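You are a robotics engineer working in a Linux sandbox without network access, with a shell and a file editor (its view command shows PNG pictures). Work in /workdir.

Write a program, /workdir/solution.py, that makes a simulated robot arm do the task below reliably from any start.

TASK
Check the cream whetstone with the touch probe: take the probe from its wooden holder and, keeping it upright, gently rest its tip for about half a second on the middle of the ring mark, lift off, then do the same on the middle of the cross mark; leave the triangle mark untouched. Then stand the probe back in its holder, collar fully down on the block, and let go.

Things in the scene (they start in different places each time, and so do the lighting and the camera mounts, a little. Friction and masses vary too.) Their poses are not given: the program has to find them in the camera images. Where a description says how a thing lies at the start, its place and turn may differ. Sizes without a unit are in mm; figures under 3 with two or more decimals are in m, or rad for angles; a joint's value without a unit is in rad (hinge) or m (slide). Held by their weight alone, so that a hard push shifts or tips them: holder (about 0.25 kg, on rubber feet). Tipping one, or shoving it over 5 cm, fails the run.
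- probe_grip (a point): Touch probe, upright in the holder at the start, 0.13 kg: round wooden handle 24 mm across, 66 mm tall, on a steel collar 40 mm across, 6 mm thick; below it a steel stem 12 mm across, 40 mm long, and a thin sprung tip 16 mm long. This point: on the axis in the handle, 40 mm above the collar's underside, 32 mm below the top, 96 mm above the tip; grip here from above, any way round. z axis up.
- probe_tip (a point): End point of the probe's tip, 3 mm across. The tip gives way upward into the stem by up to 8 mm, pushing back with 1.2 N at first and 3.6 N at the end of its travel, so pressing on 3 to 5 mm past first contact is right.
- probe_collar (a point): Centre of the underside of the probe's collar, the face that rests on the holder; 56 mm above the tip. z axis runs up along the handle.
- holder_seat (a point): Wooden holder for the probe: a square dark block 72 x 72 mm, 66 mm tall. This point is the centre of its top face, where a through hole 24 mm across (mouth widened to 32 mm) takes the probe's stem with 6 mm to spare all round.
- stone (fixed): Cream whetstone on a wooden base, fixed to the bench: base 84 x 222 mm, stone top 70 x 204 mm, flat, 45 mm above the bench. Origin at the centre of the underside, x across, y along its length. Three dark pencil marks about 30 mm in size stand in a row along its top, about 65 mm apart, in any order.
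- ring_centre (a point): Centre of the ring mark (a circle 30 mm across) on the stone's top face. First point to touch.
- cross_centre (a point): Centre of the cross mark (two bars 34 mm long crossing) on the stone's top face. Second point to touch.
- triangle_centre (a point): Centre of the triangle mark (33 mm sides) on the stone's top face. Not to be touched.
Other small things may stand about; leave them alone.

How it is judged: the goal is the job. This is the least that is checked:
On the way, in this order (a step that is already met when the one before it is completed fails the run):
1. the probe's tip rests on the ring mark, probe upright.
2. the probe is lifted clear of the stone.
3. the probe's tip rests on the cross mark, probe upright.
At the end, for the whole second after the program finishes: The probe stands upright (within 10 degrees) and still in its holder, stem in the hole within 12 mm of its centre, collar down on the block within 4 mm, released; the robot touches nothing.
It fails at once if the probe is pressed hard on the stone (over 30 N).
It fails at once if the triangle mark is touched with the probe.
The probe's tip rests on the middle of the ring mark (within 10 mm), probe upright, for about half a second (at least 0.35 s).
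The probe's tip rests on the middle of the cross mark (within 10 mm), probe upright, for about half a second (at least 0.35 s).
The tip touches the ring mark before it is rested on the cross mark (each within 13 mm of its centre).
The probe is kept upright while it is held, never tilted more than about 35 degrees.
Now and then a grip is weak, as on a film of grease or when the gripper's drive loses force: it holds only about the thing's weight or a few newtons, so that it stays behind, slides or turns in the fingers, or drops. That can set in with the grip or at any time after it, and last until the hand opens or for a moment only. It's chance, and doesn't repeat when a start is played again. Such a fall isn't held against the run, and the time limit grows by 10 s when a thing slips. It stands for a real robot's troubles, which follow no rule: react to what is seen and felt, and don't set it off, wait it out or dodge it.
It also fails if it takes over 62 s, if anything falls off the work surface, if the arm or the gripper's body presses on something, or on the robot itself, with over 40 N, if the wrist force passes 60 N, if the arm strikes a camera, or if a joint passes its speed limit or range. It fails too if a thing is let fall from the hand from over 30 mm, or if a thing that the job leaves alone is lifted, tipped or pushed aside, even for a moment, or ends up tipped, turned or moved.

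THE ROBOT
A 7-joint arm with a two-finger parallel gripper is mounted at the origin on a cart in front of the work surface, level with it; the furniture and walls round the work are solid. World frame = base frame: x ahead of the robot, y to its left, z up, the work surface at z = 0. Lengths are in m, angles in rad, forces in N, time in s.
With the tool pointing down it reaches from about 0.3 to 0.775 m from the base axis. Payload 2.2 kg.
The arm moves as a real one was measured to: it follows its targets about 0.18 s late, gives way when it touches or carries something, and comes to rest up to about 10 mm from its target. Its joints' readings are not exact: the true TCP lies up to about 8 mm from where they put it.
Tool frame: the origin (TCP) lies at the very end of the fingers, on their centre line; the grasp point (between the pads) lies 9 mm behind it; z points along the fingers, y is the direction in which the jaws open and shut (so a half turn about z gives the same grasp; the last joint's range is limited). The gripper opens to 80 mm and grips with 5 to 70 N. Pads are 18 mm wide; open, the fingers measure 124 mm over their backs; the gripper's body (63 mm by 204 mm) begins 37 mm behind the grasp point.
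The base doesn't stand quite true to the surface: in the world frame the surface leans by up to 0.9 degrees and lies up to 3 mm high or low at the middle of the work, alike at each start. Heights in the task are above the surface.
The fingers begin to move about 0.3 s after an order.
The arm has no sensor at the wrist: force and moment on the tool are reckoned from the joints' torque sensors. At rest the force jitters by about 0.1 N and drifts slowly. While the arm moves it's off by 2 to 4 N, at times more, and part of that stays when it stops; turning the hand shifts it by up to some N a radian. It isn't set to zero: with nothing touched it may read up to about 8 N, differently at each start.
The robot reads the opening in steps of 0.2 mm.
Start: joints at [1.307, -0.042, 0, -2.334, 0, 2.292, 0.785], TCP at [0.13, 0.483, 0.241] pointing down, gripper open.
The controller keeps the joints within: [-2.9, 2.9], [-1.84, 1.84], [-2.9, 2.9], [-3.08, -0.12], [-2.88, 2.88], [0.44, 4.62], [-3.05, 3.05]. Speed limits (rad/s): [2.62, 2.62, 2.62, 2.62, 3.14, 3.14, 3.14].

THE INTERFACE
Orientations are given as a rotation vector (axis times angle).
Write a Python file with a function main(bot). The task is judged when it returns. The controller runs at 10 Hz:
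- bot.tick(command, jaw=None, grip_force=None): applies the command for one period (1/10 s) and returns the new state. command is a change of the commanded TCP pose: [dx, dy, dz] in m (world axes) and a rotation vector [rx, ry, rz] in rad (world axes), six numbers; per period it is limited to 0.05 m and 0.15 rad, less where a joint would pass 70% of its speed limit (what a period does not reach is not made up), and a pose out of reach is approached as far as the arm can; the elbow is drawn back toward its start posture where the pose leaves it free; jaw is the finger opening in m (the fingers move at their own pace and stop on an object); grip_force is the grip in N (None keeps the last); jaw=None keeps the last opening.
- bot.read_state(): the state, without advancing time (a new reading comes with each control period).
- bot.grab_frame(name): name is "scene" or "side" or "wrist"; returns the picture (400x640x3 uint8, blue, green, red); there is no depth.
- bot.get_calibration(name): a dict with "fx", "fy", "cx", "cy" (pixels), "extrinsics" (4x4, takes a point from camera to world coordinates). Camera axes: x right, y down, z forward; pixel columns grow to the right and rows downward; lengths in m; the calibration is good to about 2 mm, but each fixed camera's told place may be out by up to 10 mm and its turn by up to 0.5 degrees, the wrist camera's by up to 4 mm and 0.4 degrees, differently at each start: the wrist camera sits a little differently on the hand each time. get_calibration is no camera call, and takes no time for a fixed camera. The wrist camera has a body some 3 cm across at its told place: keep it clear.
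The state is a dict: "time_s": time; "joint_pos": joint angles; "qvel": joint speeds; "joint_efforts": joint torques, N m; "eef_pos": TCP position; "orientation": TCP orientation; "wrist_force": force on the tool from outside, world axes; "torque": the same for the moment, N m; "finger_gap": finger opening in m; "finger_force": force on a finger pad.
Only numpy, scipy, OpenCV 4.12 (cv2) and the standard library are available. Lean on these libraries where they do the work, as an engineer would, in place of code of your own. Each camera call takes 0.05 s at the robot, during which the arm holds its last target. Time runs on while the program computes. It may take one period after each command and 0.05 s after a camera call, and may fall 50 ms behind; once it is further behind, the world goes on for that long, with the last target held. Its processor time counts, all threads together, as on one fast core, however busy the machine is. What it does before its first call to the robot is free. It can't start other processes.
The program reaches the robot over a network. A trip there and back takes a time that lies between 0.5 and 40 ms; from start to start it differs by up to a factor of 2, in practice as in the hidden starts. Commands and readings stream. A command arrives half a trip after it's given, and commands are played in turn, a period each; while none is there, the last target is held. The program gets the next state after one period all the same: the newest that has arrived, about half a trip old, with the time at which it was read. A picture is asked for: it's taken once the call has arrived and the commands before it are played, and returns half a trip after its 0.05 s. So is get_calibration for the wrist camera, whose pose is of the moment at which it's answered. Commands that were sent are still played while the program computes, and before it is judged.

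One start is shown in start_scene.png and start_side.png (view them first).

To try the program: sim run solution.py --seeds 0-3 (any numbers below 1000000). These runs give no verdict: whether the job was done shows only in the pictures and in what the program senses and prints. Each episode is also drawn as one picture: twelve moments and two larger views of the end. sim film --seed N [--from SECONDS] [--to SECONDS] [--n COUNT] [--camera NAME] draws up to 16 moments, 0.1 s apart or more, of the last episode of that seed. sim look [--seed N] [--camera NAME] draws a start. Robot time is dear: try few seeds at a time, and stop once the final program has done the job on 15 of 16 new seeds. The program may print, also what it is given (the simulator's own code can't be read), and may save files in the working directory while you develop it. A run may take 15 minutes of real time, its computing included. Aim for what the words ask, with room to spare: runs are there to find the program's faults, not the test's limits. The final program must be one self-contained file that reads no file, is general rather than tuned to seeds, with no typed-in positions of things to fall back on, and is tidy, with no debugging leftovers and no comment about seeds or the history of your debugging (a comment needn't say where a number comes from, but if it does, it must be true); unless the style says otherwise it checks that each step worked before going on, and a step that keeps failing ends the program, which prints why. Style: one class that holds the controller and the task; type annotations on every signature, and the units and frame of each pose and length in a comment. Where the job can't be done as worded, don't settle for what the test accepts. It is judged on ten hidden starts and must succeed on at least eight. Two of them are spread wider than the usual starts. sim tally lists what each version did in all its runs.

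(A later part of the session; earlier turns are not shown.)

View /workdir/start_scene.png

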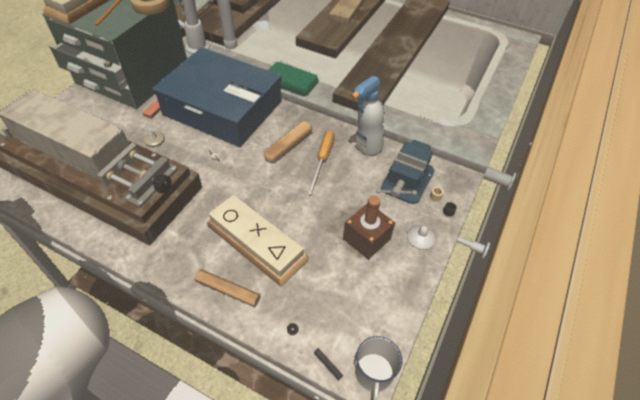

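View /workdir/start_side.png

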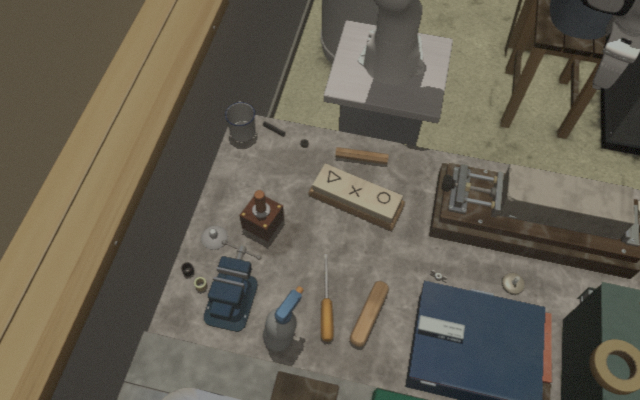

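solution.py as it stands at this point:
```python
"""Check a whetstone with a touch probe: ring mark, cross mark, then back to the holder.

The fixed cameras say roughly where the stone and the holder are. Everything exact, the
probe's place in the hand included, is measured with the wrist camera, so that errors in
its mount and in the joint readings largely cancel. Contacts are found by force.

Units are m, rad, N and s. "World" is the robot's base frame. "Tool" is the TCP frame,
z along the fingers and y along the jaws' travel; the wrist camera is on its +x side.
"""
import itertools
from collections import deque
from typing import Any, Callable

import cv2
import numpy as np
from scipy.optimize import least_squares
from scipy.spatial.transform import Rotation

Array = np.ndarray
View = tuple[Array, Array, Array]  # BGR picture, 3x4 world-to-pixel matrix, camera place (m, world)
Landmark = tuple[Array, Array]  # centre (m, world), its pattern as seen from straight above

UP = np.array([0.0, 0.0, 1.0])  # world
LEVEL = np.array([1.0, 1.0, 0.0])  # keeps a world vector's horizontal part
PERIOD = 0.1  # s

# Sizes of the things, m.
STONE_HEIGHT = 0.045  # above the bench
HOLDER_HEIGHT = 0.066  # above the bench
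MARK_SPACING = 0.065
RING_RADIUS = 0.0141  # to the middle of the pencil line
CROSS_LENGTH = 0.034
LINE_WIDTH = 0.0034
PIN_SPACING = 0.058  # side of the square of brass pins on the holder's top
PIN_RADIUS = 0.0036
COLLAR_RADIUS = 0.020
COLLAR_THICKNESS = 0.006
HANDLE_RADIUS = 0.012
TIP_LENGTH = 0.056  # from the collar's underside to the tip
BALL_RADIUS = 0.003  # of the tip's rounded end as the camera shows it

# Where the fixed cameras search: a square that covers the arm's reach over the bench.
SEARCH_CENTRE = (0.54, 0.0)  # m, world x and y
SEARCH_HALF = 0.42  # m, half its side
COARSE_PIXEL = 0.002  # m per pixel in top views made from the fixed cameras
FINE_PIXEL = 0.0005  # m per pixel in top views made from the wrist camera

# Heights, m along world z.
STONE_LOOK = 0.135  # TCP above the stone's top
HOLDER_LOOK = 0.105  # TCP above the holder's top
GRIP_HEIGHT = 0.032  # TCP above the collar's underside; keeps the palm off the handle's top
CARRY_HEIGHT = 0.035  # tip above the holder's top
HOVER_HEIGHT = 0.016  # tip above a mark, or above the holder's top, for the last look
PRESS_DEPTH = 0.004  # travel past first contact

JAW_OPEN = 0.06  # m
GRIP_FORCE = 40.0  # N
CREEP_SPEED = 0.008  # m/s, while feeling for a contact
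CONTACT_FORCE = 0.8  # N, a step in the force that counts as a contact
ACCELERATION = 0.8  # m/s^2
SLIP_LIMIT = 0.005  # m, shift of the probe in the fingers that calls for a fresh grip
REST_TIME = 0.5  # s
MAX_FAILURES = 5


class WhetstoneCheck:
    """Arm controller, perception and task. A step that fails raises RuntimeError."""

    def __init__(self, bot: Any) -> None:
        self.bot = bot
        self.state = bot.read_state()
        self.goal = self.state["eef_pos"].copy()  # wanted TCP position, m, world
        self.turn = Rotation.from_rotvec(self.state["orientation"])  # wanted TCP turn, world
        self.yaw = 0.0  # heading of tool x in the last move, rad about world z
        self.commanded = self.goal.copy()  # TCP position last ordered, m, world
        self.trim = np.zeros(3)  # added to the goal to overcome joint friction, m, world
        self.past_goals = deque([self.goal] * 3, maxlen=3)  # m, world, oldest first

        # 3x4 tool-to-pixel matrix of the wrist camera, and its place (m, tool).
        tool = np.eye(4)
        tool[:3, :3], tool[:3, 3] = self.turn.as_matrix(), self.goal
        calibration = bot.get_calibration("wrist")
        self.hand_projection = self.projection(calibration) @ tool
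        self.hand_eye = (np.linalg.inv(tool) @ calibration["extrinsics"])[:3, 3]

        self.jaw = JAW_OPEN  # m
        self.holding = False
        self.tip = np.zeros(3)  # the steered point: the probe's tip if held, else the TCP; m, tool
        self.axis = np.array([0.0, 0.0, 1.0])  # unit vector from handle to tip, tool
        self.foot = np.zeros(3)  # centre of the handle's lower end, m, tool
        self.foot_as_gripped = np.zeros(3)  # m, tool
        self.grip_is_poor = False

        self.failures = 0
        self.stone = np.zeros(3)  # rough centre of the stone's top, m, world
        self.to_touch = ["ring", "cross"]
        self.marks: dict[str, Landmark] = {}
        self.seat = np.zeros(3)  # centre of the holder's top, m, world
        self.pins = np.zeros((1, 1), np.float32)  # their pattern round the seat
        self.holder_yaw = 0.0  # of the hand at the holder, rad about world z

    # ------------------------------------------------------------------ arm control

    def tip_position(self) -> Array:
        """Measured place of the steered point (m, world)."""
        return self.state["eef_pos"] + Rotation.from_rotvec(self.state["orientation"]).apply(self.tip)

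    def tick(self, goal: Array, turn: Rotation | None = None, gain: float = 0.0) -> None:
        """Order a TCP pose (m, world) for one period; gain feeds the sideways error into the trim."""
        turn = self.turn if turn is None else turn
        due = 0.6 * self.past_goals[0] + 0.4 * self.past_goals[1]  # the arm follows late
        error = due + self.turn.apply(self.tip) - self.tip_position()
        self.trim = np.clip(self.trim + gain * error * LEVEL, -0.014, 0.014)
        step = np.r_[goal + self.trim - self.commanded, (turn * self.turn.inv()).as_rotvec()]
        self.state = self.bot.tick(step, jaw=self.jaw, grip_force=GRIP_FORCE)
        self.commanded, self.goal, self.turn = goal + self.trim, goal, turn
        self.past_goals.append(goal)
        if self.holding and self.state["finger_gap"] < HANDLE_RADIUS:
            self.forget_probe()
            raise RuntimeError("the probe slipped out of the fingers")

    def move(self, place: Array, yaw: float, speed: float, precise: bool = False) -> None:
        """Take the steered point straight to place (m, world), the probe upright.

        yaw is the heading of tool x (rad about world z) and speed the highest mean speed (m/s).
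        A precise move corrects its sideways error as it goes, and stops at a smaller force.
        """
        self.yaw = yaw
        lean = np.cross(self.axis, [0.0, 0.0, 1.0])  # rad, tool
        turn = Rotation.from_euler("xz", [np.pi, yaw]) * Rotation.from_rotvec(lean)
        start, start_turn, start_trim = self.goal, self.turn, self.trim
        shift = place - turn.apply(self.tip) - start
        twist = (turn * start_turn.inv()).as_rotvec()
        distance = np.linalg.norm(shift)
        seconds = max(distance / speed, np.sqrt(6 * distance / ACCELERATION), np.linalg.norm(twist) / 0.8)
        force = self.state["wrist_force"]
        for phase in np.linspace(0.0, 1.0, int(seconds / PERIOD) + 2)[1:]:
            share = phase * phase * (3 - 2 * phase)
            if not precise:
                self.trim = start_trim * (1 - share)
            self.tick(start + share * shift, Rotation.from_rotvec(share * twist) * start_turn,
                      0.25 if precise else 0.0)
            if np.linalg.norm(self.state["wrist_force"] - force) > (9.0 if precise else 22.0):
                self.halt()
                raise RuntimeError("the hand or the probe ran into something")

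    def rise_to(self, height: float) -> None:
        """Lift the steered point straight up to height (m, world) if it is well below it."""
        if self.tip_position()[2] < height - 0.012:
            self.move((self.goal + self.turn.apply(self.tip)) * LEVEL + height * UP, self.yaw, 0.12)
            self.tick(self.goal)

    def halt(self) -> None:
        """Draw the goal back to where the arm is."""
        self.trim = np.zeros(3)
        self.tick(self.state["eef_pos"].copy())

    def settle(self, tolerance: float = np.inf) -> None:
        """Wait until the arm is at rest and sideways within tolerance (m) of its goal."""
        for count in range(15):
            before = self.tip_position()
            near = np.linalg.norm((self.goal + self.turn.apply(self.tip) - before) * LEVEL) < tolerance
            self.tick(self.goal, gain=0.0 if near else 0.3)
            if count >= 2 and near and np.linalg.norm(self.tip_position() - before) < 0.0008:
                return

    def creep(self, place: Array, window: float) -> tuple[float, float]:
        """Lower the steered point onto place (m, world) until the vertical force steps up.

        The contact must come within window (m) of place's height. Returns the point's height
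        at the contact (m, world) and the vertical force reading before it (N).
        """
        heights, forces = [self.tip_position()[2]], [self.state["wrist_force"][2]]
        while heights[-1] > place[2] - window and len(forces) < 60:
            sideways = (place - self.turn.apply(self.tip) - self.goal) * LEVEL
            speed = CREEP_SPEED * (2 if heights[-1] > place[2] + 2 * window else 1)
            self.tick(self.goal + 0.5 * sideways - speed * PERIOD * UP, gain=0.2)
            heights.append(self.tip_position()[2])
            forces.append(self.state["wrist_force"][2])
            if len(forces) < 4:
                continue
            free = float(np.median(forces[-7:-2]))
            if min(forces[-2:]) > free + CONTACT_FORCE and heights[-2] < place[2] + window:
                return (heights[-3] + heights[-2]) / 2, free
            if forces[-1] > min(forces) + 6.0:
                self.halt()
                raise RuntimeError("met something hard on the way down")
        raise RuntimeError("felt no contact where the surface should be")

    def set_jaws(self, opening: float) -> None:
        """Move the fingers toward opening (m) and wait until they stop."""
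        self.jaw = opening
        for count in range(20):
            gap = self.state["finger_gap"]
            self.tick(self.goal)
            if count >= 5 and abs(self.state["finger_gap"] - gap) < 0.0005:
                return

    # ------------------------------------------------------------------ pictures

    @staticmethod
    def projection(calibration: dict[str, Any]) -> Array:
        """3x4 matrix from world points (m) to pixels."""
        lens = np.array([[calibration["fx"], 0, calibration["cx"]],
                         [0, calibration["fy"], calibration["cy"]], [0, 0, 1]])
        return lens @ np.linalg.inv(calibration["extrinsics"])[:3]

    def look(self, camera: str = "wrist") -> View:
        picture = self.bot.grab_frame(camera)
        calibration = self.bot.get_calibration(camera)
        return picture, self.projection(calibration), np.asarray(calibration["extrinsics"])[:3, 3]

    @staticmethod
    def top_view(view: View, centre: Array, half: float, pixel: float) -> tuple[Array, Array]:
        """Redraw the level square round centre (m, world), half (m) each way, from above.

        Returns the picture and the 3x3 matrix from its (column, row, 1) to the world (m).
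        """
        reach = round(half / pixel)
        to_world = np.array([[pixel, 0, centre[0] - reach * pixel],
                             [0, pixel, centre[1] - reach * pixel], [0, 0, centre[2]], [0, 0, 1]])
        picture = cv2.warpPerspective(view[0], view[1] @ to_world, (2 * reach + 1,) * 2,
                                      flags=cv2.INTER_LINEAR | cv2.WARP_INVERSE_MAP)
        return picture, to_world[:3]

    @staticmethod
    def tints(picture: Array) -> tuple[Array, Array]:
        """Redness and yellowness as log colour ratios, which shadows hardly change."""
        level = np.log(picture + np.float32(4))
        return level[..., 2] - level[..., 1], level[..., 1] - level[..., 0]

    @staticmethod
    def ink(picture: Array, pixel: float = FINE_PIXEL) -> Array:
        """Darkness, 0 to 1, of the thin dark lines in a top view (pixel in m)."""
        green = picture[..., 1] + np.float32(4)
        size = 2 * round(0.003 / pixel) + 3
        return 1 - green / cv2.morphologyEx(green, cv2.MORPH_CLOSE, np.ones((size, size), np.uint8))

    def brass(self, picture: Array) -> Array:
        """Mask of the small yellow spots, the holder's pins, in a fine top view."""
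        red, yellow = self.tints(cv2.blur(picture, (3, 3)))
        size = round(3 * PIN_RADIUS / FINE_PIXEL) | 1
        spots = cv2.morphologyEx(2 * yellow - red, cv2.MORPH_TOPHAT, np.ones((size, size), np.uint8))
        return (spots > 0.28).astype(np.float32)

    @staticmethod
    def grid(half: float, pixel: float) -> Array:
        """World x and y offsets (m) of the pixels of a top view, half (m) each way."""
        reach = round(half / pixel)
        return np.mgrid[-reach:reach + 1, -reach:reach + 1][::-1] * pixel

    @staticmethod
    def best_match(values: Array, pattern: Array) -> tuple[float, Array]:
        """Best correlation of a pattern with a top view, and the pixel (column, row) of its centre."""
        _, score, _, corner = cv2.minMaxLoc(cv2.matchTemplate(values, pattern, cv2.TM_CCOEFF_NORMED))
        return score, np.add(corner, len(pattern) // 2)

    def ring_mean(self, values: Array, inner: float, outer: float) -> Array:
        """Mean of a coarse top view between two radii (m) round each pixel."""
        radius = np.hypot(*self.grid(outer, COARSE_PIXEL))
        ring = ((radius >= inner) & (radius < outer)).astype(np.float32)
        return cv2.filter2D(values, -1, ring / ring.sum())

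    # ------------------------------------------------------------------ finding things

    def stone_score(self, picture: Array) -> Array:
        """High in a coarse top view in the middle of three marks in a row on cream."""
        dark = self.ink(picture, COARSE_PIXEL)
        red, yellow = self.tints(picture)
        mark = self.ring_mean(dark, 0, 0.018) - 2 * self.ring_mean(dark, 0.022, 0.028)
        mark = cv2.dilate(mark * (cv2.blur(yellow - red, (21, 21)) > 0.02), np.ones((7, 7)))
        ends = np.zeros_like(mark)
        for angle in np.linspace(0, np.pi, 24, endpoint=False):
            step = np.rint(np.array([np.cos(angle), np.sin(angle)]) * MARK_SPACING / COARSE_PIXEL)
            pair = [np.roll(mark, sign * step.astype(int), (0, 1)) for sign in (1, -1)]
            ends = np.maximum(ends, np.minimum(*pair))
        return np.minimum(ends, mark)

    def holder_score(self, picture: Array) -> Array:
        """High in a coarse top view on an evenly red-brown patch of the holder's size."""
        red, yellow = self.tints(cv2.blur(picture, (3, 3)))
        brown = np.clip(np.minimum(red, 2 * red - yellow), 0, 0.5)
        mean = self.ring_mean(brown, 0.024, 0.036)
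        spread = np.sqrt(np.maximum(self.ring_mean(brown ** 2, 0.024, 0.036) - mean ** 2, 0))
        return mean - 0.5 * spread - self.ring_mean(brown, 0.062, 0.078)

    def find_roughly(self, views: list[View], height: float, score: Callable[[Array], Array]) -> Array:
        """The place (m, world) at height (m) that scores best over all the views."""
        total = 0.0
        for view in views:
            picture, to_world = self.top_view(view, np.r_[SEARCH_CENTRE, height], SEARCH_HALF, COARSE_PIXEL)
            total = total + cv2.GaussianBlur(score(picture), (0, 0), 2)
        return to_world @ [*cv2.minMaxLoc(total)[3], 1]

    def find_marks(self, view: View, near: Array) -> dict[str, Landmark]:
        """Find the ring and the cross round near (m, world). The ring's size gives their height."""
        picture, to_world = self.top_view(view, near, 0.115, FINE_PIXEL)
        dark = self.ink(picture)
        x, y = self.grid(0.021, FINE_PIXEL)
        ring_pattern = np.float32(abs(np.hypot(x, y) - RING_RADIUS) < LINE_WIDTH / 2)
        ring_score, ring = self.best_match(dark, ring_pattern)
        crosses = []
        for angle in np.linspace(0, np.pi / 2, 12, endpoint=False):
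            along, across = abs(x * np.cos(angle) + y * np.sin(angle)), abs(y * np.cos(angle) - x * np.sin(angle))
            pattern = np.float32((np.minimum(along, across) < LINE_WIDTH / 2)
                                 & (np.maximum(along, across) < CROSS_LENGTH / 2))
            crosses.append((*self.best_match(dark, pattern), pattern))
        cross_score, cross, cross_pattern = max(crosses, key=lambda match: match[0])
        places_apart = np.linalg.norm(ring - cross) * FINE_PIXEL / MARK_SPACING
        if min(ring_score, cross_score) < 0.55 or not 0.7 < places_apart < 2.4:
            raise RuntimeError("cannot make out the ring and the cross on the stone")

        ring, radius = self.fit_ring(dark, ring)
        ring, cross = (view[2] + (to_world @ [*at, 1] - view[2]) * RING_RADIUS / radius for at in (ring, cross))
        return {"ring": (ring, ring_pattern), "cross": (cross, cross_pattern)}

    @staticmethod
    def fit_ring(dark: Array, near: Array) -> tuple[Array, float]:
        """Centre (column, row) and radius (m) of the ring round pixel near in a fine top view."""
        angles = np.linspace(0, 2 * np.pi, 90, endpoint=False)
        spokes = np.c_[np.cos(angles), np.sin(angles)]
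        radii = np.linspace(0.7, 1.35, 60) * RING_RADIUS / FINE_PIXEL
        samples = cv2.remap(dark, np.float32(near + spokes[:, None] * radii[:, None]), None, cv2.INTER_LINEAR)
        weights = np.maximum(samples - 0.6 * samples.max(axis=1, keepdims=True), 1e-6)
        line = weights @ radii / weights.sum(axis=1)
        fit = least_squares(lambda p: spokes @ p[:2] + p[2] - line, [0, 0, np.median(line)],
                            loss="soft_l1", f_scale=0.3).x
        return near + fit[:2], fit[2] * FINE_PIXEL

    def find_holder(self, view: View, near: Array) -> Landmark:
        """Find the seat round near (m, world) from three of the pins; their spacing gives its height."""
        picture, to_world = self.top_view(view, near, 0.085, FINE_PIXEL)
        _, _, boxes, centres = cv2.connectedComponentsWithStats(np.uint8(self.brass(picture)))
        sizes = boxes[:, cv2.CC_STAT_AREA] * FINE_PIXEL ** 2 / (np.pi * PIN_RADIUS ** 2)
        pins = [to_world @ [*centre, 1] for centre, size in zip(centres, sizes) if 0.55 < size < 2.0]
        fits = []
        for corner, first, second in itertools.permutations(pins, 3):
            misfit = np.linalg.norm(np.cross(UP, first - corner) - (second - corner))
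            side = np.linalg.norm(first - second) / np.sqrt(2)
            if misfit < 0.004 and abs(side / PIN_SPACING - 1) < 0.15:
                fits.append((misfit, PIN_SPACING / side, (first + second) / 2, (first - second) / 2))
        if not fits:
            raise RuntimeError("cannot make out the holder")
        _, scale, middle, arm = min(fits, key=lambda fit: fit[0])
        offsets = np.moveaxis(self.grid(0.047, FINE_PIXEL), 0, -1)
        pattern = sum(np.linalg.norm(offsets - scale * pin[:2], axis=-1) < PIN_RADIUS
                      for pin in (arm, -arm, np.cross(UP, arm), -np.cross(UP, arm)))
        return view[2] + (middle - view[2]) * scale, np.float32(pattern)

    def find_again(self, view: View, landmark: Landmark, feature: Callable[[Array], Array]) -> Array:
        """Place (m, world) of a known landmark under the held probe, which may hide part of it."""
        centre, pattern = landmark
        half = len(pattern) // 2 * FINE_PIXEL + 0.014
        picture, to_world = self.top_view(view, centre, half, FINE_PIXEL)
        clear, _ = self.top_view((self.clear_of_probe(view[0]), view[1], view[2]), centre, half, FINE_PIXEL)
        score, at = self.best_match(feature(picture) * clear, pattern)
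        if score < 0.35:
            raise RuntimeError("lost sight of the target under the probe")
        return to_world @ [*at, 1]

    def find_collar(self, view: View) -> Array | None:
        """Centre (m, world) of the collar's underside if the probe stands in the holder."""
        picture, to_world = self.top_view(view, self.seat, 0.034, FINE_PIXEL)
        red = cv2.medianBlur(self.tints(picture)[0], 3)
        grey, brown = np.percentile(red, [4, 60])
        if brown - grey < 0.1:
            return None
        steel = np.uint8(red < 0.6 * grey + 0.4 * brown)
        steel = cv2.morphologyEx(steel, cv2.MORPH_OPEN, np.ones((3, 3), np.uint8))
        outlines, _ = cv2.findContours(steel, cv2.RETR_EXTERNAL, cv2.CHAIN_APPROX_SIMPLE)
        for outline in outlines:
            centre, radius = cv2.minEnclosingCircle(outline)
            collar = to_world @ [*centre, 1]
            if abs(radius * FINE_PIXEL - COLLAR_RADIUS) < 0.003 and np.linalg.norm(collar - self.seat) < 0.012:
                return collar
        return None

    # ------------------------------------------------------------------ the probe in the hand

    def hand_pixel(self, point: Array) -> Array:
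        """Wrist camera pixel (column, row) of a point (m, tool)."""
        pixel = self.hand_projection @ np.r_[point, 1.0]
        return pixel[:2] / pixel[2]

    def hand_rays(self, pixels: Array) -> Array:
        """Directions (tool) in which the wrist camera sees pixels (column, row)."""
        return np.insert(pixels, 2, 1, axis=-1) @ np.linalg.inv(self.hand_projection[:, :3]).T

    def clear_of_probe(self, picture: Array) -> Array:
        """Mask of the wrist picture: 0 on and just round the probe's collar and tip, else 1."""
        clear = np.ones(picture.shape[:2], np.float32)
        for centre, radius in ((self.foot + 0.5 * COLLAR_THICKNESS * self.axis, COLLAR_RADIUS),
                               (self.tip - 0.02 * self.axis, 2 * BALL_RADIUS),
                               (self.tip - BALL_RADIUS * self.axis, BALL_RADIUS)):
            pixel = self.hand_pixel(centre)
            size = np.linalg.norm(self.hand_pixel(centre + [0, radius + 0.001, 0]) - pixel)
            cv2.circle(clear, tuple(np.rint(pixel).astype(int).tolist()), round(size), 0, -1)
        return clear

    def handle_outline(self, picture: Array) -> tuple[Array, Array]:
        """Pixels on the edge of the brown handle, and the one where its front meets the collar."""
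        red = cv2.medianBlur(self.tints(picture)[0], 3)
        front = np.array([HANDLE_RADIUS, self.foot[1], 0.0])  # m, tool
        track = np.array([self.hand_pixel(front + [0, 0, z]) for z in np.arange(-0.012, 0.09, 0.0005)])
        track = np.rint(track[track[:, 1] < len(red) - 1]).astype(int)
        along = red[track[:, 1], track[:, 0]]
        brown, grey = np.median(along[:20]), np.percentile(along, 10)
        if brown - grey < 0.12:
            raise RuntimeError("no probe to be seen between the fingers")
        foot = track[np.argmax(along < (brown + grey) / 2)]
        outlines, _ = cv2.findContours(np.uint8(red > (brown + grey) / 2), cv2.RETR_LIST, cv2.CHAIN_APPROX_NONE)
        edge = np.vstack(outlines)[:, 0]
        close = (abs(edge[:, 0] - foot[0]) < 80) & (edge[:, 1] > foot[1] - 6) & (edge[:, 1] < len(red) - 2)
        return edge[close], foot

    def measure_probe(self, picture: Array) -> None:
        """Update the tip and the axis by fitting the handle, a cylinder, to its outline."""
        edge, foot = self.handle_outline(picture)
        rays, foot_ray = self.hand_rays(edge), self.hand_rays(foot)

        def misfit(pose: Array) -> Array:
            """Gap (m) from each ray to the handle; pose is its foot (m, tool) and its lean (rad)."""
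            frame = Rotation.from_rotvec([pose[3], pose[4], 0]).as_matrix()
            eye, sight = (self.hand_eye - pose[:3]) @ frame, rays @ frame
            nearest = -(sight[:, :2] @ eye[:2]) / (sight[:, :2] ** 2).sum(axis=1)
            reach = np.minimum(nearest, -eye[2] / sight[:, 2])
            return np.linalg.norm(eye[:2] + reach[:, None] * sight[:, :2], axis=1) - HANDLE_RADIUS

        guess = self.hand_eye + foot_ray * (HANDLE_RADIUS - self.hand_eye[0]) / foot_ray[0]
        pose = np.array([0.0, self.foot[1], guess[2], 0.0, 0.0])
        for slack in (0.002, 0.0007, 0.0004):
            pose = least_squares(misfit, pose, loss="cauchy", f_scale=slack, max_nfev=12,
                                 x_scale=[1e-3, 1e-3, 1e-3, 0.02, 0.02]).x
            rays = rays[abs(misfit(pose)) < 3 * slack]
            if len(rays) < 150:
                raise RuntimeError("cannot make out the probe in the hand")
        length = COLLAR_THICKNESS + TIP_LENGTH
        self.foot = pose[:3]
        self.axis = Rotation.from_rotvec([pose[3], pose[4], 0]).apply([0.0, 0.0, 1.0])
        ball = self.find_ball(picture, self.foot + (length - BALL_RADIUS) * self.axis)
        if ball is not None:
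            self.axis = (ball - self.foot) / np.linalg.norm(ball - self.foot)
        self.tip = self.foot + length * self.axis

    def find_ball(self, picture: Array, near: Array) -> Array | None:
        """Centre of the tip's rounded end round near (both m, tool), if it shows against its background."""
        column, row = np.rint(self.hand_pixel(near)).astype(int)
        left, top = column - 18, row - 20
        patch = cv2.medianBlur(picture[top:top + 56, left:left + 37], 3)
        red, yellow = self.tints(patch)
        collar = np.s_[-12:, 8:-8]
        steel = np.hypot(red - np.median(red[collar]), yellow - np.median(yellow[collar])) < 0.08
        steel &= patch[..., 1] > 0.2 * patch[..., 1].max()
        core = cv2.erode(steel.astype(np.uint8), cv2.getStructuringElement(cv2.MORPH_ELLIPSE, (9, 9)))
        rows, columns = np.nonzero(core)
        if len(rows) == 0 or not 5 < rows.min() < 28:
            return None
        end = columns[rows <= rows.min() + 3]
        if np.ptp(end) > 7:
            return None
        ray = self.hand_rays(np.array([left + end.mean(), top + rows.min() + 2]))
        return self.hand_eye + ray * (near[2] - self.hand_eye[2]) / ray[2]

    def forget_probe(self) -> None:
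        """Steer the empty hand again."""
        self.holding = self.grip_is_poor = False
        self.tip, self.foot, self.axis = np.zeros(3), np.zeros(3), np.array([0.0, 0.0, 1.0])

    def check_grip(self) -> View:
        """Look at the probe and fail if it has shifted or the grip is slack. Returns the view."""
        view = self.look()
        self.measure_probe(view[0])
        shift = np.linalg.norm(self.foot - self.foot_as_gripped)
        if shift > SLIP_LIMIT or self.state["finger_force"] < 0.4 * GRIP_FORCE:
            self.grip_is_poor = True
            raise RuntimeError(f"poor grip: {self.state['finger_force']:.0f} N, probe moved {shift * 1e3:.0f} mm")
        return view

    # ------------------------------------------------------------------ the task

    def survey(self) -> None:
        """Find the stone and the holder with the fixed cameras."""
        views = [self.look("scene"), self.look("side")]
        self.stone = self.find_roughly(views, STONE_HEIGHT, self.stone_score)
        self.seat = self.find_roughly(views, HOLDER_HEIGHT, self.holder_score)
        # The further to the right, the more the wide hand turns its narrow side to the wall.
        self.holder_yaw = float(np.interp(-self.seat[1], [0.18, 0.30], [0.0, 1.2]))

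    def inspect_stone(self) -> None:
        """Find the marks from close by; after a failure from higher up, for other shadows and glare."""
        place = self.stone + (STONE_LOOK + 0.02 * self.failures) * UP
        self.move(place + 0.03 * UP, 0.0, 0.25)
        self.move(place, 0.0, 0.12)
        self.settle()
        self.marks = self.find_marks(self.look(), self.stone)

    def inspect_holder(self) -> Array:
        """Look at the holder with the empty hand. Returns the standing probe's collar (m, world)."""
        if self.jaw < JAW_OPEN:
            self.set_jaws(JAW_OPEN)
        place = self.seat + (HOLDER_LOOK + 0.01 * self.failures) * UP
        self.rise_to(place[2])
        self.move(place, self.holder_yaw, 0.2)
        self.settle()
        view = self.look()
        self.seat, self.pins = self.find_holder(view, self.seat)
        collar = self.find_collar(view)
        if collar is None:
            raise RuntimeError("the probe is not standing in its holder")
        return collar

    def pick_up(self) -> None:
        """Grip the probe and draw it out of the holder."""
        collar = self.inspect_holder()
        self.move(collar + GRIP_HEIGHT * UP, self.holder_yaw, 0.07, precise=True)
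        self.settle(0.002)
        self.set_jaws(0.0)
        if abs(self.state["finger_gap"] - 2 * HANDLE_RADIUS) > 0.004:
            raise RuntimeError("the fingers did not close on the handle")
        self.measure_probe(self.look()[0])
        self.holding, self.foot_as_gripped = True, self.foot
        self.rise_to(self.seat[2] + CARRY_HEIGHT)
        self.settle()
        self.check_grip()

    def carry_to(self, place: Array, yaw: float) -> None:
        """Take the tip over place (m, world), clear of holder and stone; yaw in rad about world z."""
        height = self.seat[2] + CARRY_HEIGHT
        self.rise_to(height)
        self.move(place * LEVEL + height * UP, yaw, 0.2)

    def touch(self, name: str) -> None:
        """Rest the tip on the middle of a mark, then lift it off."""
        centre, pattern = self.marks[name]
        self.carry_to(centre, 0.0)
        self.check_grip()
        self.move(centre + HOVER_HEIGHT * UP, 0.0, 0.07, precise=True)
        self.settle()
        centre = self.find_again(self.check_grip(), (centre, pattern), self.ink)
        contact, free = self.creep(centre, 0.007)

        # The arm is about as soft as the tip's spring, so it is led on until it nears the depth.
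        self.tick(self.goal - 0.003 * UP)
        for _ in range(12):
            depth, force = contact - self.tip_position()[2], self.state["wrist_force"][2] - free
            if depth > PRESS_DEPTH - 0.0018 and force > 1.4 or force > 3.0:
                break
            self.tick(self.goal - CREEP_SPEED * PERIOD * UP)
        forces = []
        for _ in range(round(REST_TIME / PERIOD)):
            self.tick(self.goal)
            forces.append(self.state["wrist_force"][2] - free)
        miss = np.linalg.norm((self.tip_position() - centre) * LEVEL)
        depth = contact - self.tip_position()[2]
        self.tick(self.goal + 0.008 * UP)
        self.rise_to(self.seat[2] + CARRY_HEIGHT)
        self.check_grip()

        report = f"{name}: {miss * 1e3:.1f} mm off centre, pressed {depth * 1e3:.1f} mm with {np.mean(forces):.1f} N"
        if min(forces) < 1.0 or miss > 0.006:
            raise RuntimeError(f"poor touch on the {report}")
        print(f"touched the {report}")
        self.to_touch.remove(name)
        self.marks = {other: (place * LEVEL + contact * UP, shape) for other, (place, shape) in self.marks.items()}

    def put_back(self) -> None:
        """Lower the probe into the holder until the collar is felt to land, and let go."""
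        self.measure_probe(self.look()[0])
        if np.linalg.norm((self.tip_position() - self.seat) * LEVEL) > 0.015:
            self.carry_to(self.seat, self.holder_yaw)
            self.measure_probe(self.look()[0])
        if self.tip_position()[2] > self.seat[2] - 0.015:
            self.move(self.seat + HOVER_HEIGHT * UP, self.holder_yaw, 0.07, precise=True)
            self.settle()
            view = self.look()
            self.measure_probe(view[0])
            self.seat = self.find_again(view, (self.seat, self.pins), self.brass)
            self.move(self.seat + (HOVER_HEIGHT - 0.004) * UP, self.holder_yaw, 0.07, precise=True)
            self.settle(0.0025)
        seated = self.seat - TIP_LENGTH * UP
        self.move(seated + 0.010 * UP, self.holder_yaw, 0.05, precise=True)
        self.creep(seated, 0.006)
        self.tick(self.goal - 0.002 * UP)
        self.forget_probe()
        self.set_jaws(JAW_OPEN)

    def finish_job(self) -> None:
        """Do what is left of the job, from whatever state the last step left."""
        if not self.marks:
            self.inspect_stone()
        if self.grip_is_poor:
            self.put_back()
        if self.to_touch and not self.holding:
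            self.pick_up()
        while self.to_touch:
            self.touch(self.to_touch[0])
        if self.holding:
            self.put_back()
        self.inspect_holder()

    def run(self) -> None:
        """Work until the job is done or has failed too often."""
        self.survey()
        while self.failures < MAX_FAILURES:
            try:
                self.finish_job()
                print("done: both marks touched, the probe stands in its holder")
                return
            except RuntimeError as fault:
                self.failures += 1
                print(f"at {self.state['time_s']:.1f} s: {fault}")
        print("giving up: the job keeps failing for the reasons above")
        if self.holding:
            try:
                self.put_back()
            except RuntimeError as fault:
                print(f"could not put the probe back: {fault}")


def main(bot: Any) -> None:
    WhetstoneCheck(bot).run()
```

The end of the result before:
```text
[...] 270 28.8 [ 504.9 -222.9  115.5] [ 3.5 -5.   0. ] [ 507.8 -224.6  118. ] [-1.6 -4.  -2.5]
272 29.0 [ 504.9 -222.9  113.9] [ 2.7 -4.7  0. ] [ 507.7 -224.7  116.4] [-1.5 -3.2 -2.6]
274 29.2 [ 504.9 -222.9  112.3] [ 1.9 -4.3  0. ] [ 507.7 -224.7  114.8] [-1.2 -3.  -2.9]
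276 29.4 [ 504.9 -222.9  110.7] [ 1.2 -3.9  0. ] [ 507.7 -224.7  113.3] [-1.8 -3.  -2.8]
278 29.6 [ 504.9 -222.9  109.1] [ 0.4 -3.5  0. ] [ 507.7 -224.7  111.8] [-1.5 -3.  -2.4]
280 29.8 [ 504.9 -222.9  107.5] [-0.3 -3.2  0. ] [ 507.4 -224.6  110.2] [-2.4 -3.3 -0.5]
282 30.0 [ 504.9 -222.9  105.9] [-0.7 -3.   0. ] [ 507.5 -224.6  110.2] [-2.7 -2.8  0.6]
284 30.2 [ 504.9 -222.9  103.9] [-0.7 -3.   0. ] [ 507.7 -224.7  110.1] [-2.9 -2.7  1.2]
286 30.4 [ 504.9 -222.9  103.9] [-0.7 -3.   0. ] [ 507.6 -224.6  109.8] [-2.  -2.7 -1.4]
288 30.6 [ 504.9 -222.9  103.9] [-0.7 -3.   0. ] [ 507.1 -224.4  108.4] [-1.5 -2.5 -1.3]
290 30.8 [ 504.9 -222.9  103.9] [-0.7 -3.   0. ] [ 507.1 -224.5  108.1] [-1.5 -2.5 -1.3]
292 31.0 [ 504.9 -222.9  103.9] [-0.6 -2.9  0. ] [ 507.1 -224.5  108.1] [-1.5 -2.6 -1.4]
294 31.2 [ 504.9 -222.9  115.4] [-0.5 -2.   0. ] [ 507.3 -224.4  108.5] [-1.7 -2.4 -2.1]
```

```bash
cd /workdir; cat > a4.py <<'E'
import cv2,numpy as np,pickle,glob,sys
import solution as S
np.set_printoptions(precision=0,suppress=True,linewidth=200)
for f in sorted(glob.glob('d/r_*.pkl'))[int(sys.argv[1]):]:
    L,F,c0,N=pickle.load(open(f,'rb'))
    class B:
        def read_state(s): return c0[1]
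        def get_calibration(s,n): return c0[0]
    w=S.WhetstoneCheck(B())
    V=lambda i:(F[i][1],w.projection(F[i][2]),F[i][2]['extrinsics'][:3,3])
    o=f[-8:-4]
    for h,fn in((.045,w.stone_score),(.066,w.holder_score)):
        T=0
        for i in(0,1):
            im,A=w.top_view(V(i),np.r_[S.SEARCH_CENTRE,h],S.SEARCH_HALF,S.COARSE_PIXEL);t0=fn(im);t=cv2.GaussianBlur(t0,(0,0),1);T=T+cv2.GaussianBlur(cv2.dilate(t,np.ones((7,7))),(0,0),3)
            _,v,_,p=cv2.minMaxLoc(t);cv2.circle(t,p,35,0,-1);o+=f' {(A@[*p,1])[:2]*1e3} {v:.2f}/{t.max():.2f}'
            if h<.05:
                r,y=w.tints(im);o+=f' cr{cv2.blur(y-r,(21,21))[p[1],p[0]]:.2f}'
        _,v,_,p=cv2.minMaxLoc(T);cv2.circle(T,p,35,0,-1);o+=f' SUM {v:.2f}/{T.max():.2f} |'
    print(o)
E
python3 a4.py 0
```

```text
4429 [584. -56.] 0.13/0.05 cr0.13 [578. -58.] 0.13/0.06 cr0.08 SUM 0.26/0.06 | [ 504. -216.] 0.29/0.21 [ 504. -216.] 0.32/0.10 SUM 0.59/0.20 |
0954 [518.  -6.] 0.14/0.05 cr0.10 [534.  -6.] 0.13/0.06 cr0.07 SUM 0.25/0.07 | [ 542. -284.] 0.27/0.17 [ 568. -280.] 0.31/0.11 SUM 0.39/0.15 |
3651 [562.   2.] 0.13/0.06 cr0.10 [548.   4.] 0.12/0.04 cr0.08 SUM 0.23/0.08 | [ 424. -206.] 0.22/0.12 [ 416. -202.] 0.21/0.07 SUM 0.40/0.12 |
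3444 [490.   2.] 0.10/0.08 cr0.09 [484.   4.] 0.12/0.04 cr0.08 SUM 0.20/0.07 | [ 584. -236.] 0.18/0.13 [ 582. -234.] 0.29/0.09 SUM 0.44/0.13 |
6175 [456.  32.] 0.10/0.07 cr0.09 [440.  30.] 0.11/0.06 cr0.07 SUM 0.16/0.07 | [ 486. -262.] 0.30/0.18 [ 474. -266.] 0.29/0.08 SUM 0.54/0.18 |
7556 [554.  16.] 0.12/0.05 cr0.08 [568.  12.] 0.12/0.02 cr0.06 SUM 0.22/0.05 | [ 452. -152.] 0.26/0.17 [ 470. -154.] 0.21/0.08 SUM 0.40/0.16 |
8651 [528.  20.] 0.13/0.07 cr0.09 [532.   0.] 0.11/0.05 cr0.07 SUM 0.22/0.07 | [ 522. -282.] 0.17/0.09 [ 532. -296.] 0.27/0.11 SUM 0.37/0.09 |
0403 [516. -66.] 0.13/0.08 cr0.14 [510. -56.] 0.12/0.06 cr0.11 SUM 0.25/0.09 | [ 566. -266.] 0.27/0.18 [ 566. -256.] 0.32/0.07 SUM 0.54/0.18 |
```

```bash
cd /workdir; python3 - <<'E'
s=open('solution.py').read()
def rep(a,b):
    global s
    assert a in s,a
    s=s.replace(a,b)
rep('''            total = total + cv2.GaussianBlur(score(picture), (0, 0), 2)
''','''            # Peaks are widened because the cameras disagree by a centimetre or two.
            peaks = cv2.dilate(cv2.blur(score(picture), (3, 3)), np.ones((11, 11)))
            total = total + cv2.GaussianBlur(peaks, (0, 0), 3)
''')
rep("(21, 21)) > 0.02)","(21, 21)) > 0.03)")
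rep("near, 0.115, FINE","near, 0.13, FINE")
rep("near, 0.085, FINE","near, 0.09, FINE")
rep("REST_TIME = 0.5  # s","REST_TIME = 0.4  # s; the arm's lag on lifting adds 0.1 to 0.2 s")
rep('''        self.settle()
        self.check_grip()

''','''        self.settle()
        self.check_grip()
        self.foot_as_gripped = self.foot  # seen better now that the brown holder is not close behind it

''')
rep('''            self.move(self.seat + (HOVER_HEIGHT - 0.004) * UP, self.holder_yaw, 0.07, precise=True)
            self.settle(0.0025)
''','''            self.move(self.seat + 0.004 * UP, self.holder_yaw, 0.013, precise=True)
            self.settle(0.004)
''')
open('solution.py','w').write(s)
E
cat > inject.py <<'E'

_orig=WhetstoneCheck
class WhetstoneCheck(_orig):
    n=0
    def rise_to(s,h):
        if s.holding and s.n==0 and MODE in('behind','slide','turn'):
            s.n=1;print('INJECT',MODE)
            if MODE=='behind':
                s.jaw=0.028
                _orig.rise_to(s,h);s.jaw=0.0;s.settle();return
            s.set_jaws(0.034);tip=s.tip;s.tip=np.array([0,0,-0.009]);g=s.goal+s.turn.apply(s.tip)
            if MODE=='slide': s.move(g+0.016*UP,s.yaw,.05)
            else:
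                s.axis=np.array([SIGN*.3,0,.954]);s.move(g+.004*UP,s.yaw,.05,True)
            s.settle(.002);s.set_jaws(0.0);s.tip=tip
            if MODE=='turn':
                s.measure_probe(s.look()[0])
        _orig.rise_to(s,h)
    def check_grip(s):
        if MODE=='slack' and s.n==0 and s.to_touch==['cross']:
            s.n=1;print('INJECT slack');s.state=dict(s.state,finger_force=2.0)
        return _orig.check_grip(s)
E
cat > inj.sh <<'E'
(cat solution.py; echo "MODE='$1';SIGN=$3"; cat inject.py devtail.py) > dev.py; sim run dev.py --seeds $2 | grep -v -E "drawn|^1 run"
E
sh inj.sh behind 20 1; sh inj.sh slide 21 1; sh inj.sh turn 22 -1; sh inj.sh slack 23 1
```

```text
seed 20: ran (39.77 s, 0.17 s of it while the program computed)
  peaks (forces smoothed over 0.04 s; joint_speed as a share of its limit): {'wrist_N': 2.5, 'joint_speed': 0.54}
  printed:
    INJECT behind
    at 10.3 s: the probe slipped out of the fingers
    touched the ring: 1.2 mm off centre, pressed 4.4 mm with 2.0 N
    touched the cross: 1.5 mm off centre, pressed 4.5 mm with 2.5 N
    done: both marks touched, the probe stands in its holder
    d/r_1799226013040498234  contact-expected -1.2 off [ 0.5  0.  -1.5] |  contact-expected 0.3 off [ 1.  -0.   0.2] |  contact-expected -1.6 off [-0.2  0.2 -2.1]
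    ['38.4 [364,17] find_collar [ 1.1 -0.5  0. ]'] minF 0.0
seed 21: ran (65.59 s, 0.23 s of it while the program computed)
  peaks (forces smoothed over 0.04 s; joint_speed as a share of its limit): {'wrist_N': 4.05, 'joint_speed': 0.33}
  printed:
    INJECT slide
    at 12.6 s: poor grip: 40 N, probe moved 10 mm
    at 24.3 s: poor grip: 40 N, probe moved 6 mm
    at 36.5 s: the probe slipped out of the fingers
    touched the ring: 1.6 mm off centre, pressed 4.0 mm with 2.1 N
    touched the cross: 1.5 mm off centre, pressed 4.3 mm with 1.6 N
    done: both marks touched, the probe stands in its holder
    d/r_1799226066976166879  contact-expected 0.9 off [ 1.7 -0.9  0.5] |  contact-expected 0.3 off [ 1.  -0.6  0.2] |  contact-expected 1.8 off [ 1.2 -0.5  1.7] |  contact-expected -0.1 off [ 1.1  0.2 -0.2] |  contact-expected 1.1 off [ 1.3 -0.5  1. ]
    ['64.1 [611,27] find_collar [ 3.1 -2.3  0. ]'] minF 0.0
seed 22: ran (52.33 s, 0.17 s of it while the program computed)
  peaks (forces smoothed over 0.04 s; joint_speed as a share of its limit): {'wrist_N': 2.93, 'joint_speed': 0.54}
  printed:
    INJECT turn
    at 14.7 s: poor grip: 40 N, probe moved 16 mm
    touched the ring: 1.3 mm off centre, pressed 4.6 mm with 2.5 N
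    touched the cross: 1.6 mm off centre, pressed 4.4 mm with 2.3 N
    done: both marks touched, the probe stands in its holder
    d/r_1799226107399994880  contact-expected 0.4 off [0.  0.4 0.1] |  contact-expected 3.3 off [-2.1  0.1  1.9] |  contact-expected -2.9 off [ 1.1 -0.2 -3. ] |  contact-expected -0.6 off [ 0.1  0.6 -1. ]
    ['50.9 [479,22] find_collar [1.6 0.3 0. ]'] minF 0.0
seed 23: ran (49.05 s, 0.23 s of it while the program computed)
  peaks (forces smoothed over 0.04 s; joint_speed as a share of its limit): {'wrist_N': 2.12, 'joint_speed': 0.49}
  printed:
    touched the ring: 0.9 mm off centre, pressed 4.3 mm with 2.4 N
    INJECT slack
    at 18.5 s: poor grip: 2 N, probe moved 4 mm
    touched the cross: 0.8 mm off centre, pressed 4.3 mm with 2.7 N
    done: both marks touched, the probe stands in its holder
    d/r_1799226146817401980  contact-expected 1.6 off [ 0.4 -0.1  1.5] |  contact-expected -2.4 off [-0.1  0.4 -2.8] |  contact-expected 0.1 off [ 0.   0.  -0.4] |  contact-expected 0.1 off [-0.2  0.4 -0.3]
    ['47.6 [451,22] find_collar [ 2.  -1.4  0. ]'] minF 9.985164552927017
```

```bash
cd /workdir; grep -v ball d/r_1799226066976166879.txt; echo;  grep -v ball d/r_1799226146817401980.txt; echo; grep -v ball d/r_1799226107399994880.txt; cat > ff.py <<'E'
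import pickle,sys,numpy as np
np.set_printoptions(precision=1,suppress=True,linewidth=200)
L,F,c0,N=pickle.load(open(sys.argv[1],'rb'));last=None
for i,(g,tr,tip,s) in enumerate(L):
    k=(round(s['finger_force']/3),round(s['finger_gap']*1e3))
    if k!=last and s['finger_gap']<.03: print(i,round(s['time_s'],1),s['eef_pos']*1e3,s['wrist_force'],round(s['finger_force'],1),round(s['finger_gap']*1e3,1))
    last=k
E
python3 ff.py d/r_1799226066976166879.pkl; echo; python3 ff.py d/r_1799226146817401980.pkl
```

```text
0.0 [0,1] find_roughly [528. -22.  45.]
0.0 [0,1] find_roughly [ 460. -228.   66.]
3.8 [35,2] find_marks [array([555.7,  26.8,  50.4]), array([538. , -32.6,  50.4])]
5.6 [51,3] find_holder [ 463.6 -235.7   72.1]
5.6 [51,3] find_collar [-0.9 -0.2  0. ]
8.4 [78,4] measure_probe foot [-3.8  0.  28.4] tip [-4.   0.3 90.4]
12.6 [119,5] measure_probe foot [-1.3  0.8 38.2] tip [ -0.7   2.3 100.2]
12.6 [119,6] measure_probe foot [-1.2  0.8 38. ] tip [ -0.6   2.3 100. ]
13.5 [126,7] measure_probe foot [-1.2  0.8 38.1] tip [ -0.6   2.3 100.1]
13.5 [126,7] find_again shift [-1. -2.  0.] tip-off [-3.2  5.  14.6]
17.6 [166,7] creep contact-expected 0.9 off [ 1.7 -0.9  0.5]
20.0 [190,8] find_holder [ 462.4 -237.8   71.7]
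20.0 [190,8] find_collar [ 3.1 -3.1  0. ]
22.9 [218,9] measure_probe foot [-0.5 -0.5 26.7] tip [-0.6 -1.3 88.7]
24.3 [231,10] measure_probe foot [-1.9  0.2 32.3] tip [-1.   0.7 94.3]
24.3 [231,11] measure_probe foot [-1.8  0.2 32.1] tip [-1.   0.7 94. ]
25.3 [239,12] measure_probe foot [-1.8  0.2 32. ] tip [-0.9  0.9 94. ]
25.3 [239,12] find_again shift [ 1.  -0.5  0. ] tip-off [-1.6  0.5 16.4]
29.9 [284,12] creep contact-expected 0.3 off [ 1.  -0.6  0.2]
32.4 [309,13] find_holder [ 463.4 -239.    72. ]
32.4 [309,13] find_collar [ 2.5 -2.3  0. ]
35.6 [340,14] measure_probe foot [ 1.1 -0.3 28.1] tip [ 0.1 -1.  90.1]
38.7 [370,15] find_holder [ 463.4 -239.4   71.9]
38.7 [370,15] find_collar [ 3.3 -4.7  0. ]
41.5 [397,16] measure_probe foot [ 1.4 -0.2 27.5] tip [ 0.4 -0.6 89.5]
42.9 [410,17] measure_probe foot [ 0.8 -0.2 28.7] tip [ 2.2 -0.2 90.7]
44.5 [425,18] measure_probe foot [ 1.1 -0.1 28.2] tip [ 2.4 -0.2 90.1]
45.9 [437,19] measure_probe foot [ 1.  -0.1 28.2] tip [ 2.3 -0.2 90.2]
45.9 [437,19] find_again shift [ 0.5 -0.5  0. ] tip-off [ 0.4 -0.8 15. ]
47.9 [456,19] creep contact-expected 1.8 off [ 1.2 -0.5  1.7]
49.5 [472,20] measure_probe foot [ 1.  -0.1 28.2] tip [ 2.9 -0.1 90.2]
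50.3 [479,21] measure_probe foot [ 1.1 -0.  28.1] tip [ 3.  -0.1 90.1]
51.4 [489,22] measure_probe foot [ 1.  -0.1 28.1] tip [ 2.4 -0.2 90.1]
51.4 [489,22] find_again shift [0.5 0.  0. ] tip-off [-8.9 -0.3 16.1]
53.5 [509,22] creep contact-expected -0.1 off [ 1.1  0.2 -0.2]
55.2 [526,23] measure_probe foot [ 1.2 -0.  27.8] tip [ 2.5 -0.2 89.8]
55.2 [526,24] measure_probe foot [ 1.2 -0.  27.9] tip [ 2.5 -0.2 89.8]
56.7 [539,25] measure_probe foot [ 1.2 -0.1 27.9] tip [ 2.5 -0.1 89.9]
57.6 [547,26] measure_probe foot [ 1.3 -0.  27.7] tip [ 2.5 -0.2 89.7]
57.6 [547,26] find_again shift [ 1.5 -0.5  0. ] tip-off [-3.8  2.8 17.7]
61.7 [587,26] creep contact-expected 1.1 off [ 1.3 -0.5  1. ]
64.1 [611,27] find_holder [ 464.5 -240.4   72.1]
64.1 [611,27] find_collar [ 3.1 -2.3  0. ]

0.0 [0,1] find_roughly [510. -40.  45.]
0.0 [0,1] find_roughly [ 590. -294.   66.]
3.8 [35,2] find_marks [array([525. ,  19.5,  52.5]), array([ 502.8, -107.1,   52.5])]
6.1 [56,3] find_holder [ 594.3 -299.8   77.8]
6.1 [56,3] find_collar [-0.4 -0.5  0. ]
9.5 [89,4] measure_probe foot [-0.5  0.1 26.3] tip [-1.7 -0.2 88.3]
10.9 [102,5] measure_probe foot [-1.2 -0.1 27.6] tip [-1.3 -0.5 89.6]
12.7 [119,6] measure_probe foot [-2.7  0.5 30.8] tip [-6.1  0.8 92.7]
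13.8 [129,7] measure_probe foot [-2.4  0.6 30.2] tip [-3.6  1.  92.1]
13.8 [129,7] find_again shift [0.5 0.5 0. ] tip-off [-1.5 -2.4 16.3]
15.8 [148,7] creep contact-expected 1.6 off [ 0.4 -0.1  1.5]
17.4 [164,8] measure_probe foot [-2.8  0.4 30.8] tip [-6.1  0.8 92.7]
18.5 [174,9] measure_probe foot [-2.8  0.4 30.8] tip [-6.1  0.8 92.7]
18.5 [174,10] measure_probe foot [-2.8  0.5 30.8] tip [-6.1  0.9 92.7]
20.2 [189,11] measure_probe foot [-2.7  0.4 30.7] tip [-6.3  0.6 92.6]
21.1 [197,12] measure_probe foot [-2.6  0.4 30.6] tip [-6.   0.7 92.5]
21.1 [197,12] find_again shift [ 0.  -1.5  0. ] tip-off [-1.1  4.3 14.9]
25.6 [241,12] creep contact-expected -2.4 off [-0.1  0.4 -2.8]
28.0 [265,13] find_holder [ 593.1 -301.3   76. ]
28.0 [265,13] find_collar [ 2.5 -0.9  0. ]
30.6 [290,14] measure_probe foot [ 1.6  0.2 27.7] tip [-1.7 -0.3 89.6]
32.0 [303,15] measure_probe foot [ 1.   0.1 28.8] tip [-2.5 -0.3 90.7]
33.6 [318,16] measure_probe foot [ 1.   0.2 28.4] tip [-3.3 -0.3 90.3]
34.8 [328,17] measure_probe foot [ 0.8  0.1 28.7] tip [-3.7 -0.5 90.5]
34.8 [328,17] find_again shift [0.  1.5 0. ] tip-off [-5.5 -0.2 15.3]
36.8 [347,17] creep contact-expected 0.1 off [ 0.   0.  -0.4]
38.4 [363,18] measure_probe foot [ 0.9  0.2 28.5] tip [-3.3 -0.3 90.3]
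38.4 [363,19] measure_probe foot [ 0.9  0.2 28.5] tip [-3.4 -0.3 90.4]
40.1 [378,20] measure_probe foot [ 1.1  0.2 28.5] tip [-2.4 -0.3 90.4]
41.0 [386,21] measure_probe foot [ 0.9  0.1 29. ] tip [-2.7 -0.4 90.8]
41.0 [386,21] find_again shift [ 0.5 -0.5  0. ] tip-off [-1.3  3.3 14.2]
45.1 [426,21] creep contact-expected 0.1 off [-0.2  0.4 -0.3]
47.6 [451,22] find_holder [ 593.5 -300.9   77.5]
47.6 [451,22] find_collar [ 2.  -1.4  0. ]

0.0 [0,1] find_roughly [464.   8.  45.]
0.0 [0,1] find_roughly [ 468. -312.   66.]
3.6 [33,2] find_marks [array([472.6,  -1.4,  49.1]), array([487.9, -62. ,  49.1])]
6.1 [56,3] find_holder [ 480.6 -320.1   70.7]
6.1 [56,3] find_collar [-0.1 -0.9  0. ]
9.7 [91,4] measure_probe foot [ 0.1  0.5 23.2] tip [-1.5  0.2 85.2]
13.1 [123,5] measure_probe foot [6.8 0.3 2.1] tip [20.3 -1.4 62.6]
14.7 [138,6] measure_probe foot [-14.4   0.1  29.1] tip [-32.5  -1.   88.4]
14.7 [138,7] measure_probe foot [-14.5   0.1  29.2] tip [-32.5  -0.9  88.5]
16.2 [150,8] measure_probe foot [-14.6   0.1  29.1] tip [-32.9  -0.9  88.3]
17.1 [158,9] measure_probe foot [-14.8   0.   29.4] tip [-33.2  -1.   88.6]
17.1 [158,9] find_again shift [ 1. -4.  0.] tip-off [-4.1  7.1 13.7]
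21.2 [198,9] creep contact-expected 0.4 off [0.  0.4 0.1]
23.8 [224,10] find_holder [ 482.  -324.9   71.2]
23.8 [224,10] find_collar [2.1 0.8 0. ]
26.9 [253,11] measure_probe foot [ 0.8  0.  29.1] tip [-2.4 -1.3 91. ]
28.3 [266,12] measure_probe foot [ 0.2 -0.1 30.2] tip [-3.3 -1.5 92. ]
30.1 [283,13] measure_probe foot [ 0.2  0.  30. ] tip [-3.5 -1.3 91.9]
31.2 [293,14] measure_probe foot [ 0.3  0.  29.8] tip [-3.2 -1.2 91.7]
31.2 [293,14] find_again shift [0. 1. 0.] tip-off [-4.5 -2.6 15. ]
32.9 [308,14] creep contact-expected 3.3 off [-2.1  0.1  1.9]
34.4 [323,15] measure_probe foot [ 0.2  0.  29.9] tip [-3.3 -1.2 91.8]
35.4 [332,16] measure_probe foot [ 0.4  0.1 29.6] tip [-2.9 -1.2 91.5]
36.7 [344,17] measure_probe foot [ 0.1 -0.  30.2] tip [-3.7 -1.4 92.1]
36.7 [344,17] find_again shift [0. 0. 0.] tip-off [-0.1  0.2 13.4]
39.6 [371,17] creep contact-expected -2.9 off [ 1.1 -0.2 -3. ]
41.2 [387,18] measure_probe foot [ 0.1 -0.  30. ] tip [-3.5 -1.3 91.9]
41.2 [387,19] measure_probe foot [ 0.2  0.  29.8] tip [-3.4 -1.3 91.7]
43.1 [404,20] measure_probe foot [ 0.1 -0.1 30.2] tip [-3.5 -1.4 92. ]
44.1 [412,21] measure_probe foot [ 0.2 -0.1 30.3] tip [-3.4 -1.5 92.1]
44.1 [412,21] find_again shift [0.5 0.  0. ] tip-off [-1.9  3.4 13.9]
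48.3 [453,21] creep contact-expected -0.6 off [ 0.1  0.6 -1. ]
50.9 [479,22] find_holder [ 482.6 -324.8   71.6]
50.9 [479,22] find_collar [1.6 0.3 0. ]
75 8.2 [ 464.8 -234.9  107.1] [-2.7  0.9  0.7] 0.4 26.8
76 8.3 [ 465.2 -234.2  107.1] [-3.5  0.7  2.4] 39.9 23.2
78 8.6 [ 465.2 -234.4  106.9] [-2.7  0.3  1.1] 36.5 23.2
81 8.9 [ 465.3 -234.3  106.8] [-2.  -0.3 -0.2] 0.0 27.4
104 11.2 [ 461.9 -235.4  116. ] [-1.4  0.9 -0.4] 0.0 29.9
105 11.3 [ 461.9 -235.4  116.1] [-1.2  0.7 -1. ] 40.0 23.2
170 18.1 [ 466.5 -238.8  116.2] [-1.8  1.8  0.9] 0.1 27.4
215 22.7 [ 467.4 -242.   107. ] [-4.4  3.3  2.7] 1.2 27.0
216 22.8 [ 467.6 -241.7  106.7] [-2.7  1.7  0. ] 39.8 23.2
227 24.0 [ 467.5 -240.7  187.1] [-2.9  1.8 -0.5] 8.7 23.6
228 24.1 [ 467.  -240.4  191.9] [-2.9  1.6 -0.9] 40.0 23.2
288 30.4 [ 466.9 -239.2  109.4] [-0.7 -0.2 -0.7] 0.1 27.2
337 35.4 [ 465.1 -241.1  107.3] [-3.5  3.6  1.8] 0.9 26.8
338 35.5 [ 465.1 -241.1  107.4] [-4.3  4.   2.2] 39.9 23.2
341 35.9 [ 465.1 -241.2  107.4] [-3.2  2.2 -1.4] 11.4 23.6
342 36.0 [ 465.8 -241.5  107.9] [-3.8  2.5 -1.1] 7.9 23.8
346 36.4 [ 468.5 -242.6  147.9] [-2.2  1.5 -0.6] 0.0 16.9
347 36.5 [ 468.8 -242.6  165.4] [-1.8  1.5  0.6] 0.0 2.5
348 36.6 [ 468.1 -242.1  180.3] [-1.6  1.3  1.2] 0.0 0.4
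351 36.9 [ 466.9 -241.4  193.7] [-1.7  1.2  0.9] 0.0 4.6
352 37.0 [ 466.8 -241.4  193.6] [-1.9  1.   0.6] 0.0 13.8
353 37.1 [ 466.8 -241.3  193.6] [-1.7  1.1  0.9] 0.0 23.6
394 41.3 [ 465.4 -243.4  106.5] [-2.8  1.6  2.3] 0.6 26.8
395 41.4 [ 465.4 -243.4  106.5] [-3.5  2.5  3.7] 40.0 23.2
591 62.2 [ 466.9 -240.4  106.3] [-1.7  1.5  0.7] 0.0 27.4

86 9.3 [ 595.6 -301.4  109.1] [-4.8  2.2  2.2] 1.0 27.0
87 9.4 [ 595.4 -301.5  109. ] [-3.   1.7 -0.5] 39.9 23.2
105 11.4 [ 595.1 -292.3  197.5] [-3.8 -0.1 -0.3] 10.0 23.6
106 11.5 [ 594.  -280.5  196. ] [-2.9 -0.5 -1.4] 40.0 23.2
245 26.1 [ 595.5 -300.2  111.5] [-3.5  1.9  1.3] 0.1 27.2
287 30.4 [ 595.1 -302.4  110.6] [-4.6  2.5  1.1] 0.4 26.8
288 30.5 [ 595.1 -302.4  110.7] [-4.9  2.7  1.4] 40.0 23.2
430 45.6 [ 593.4 -303.5  110.3] [-5.2  0.9  0.6] 0.0 27.2
```

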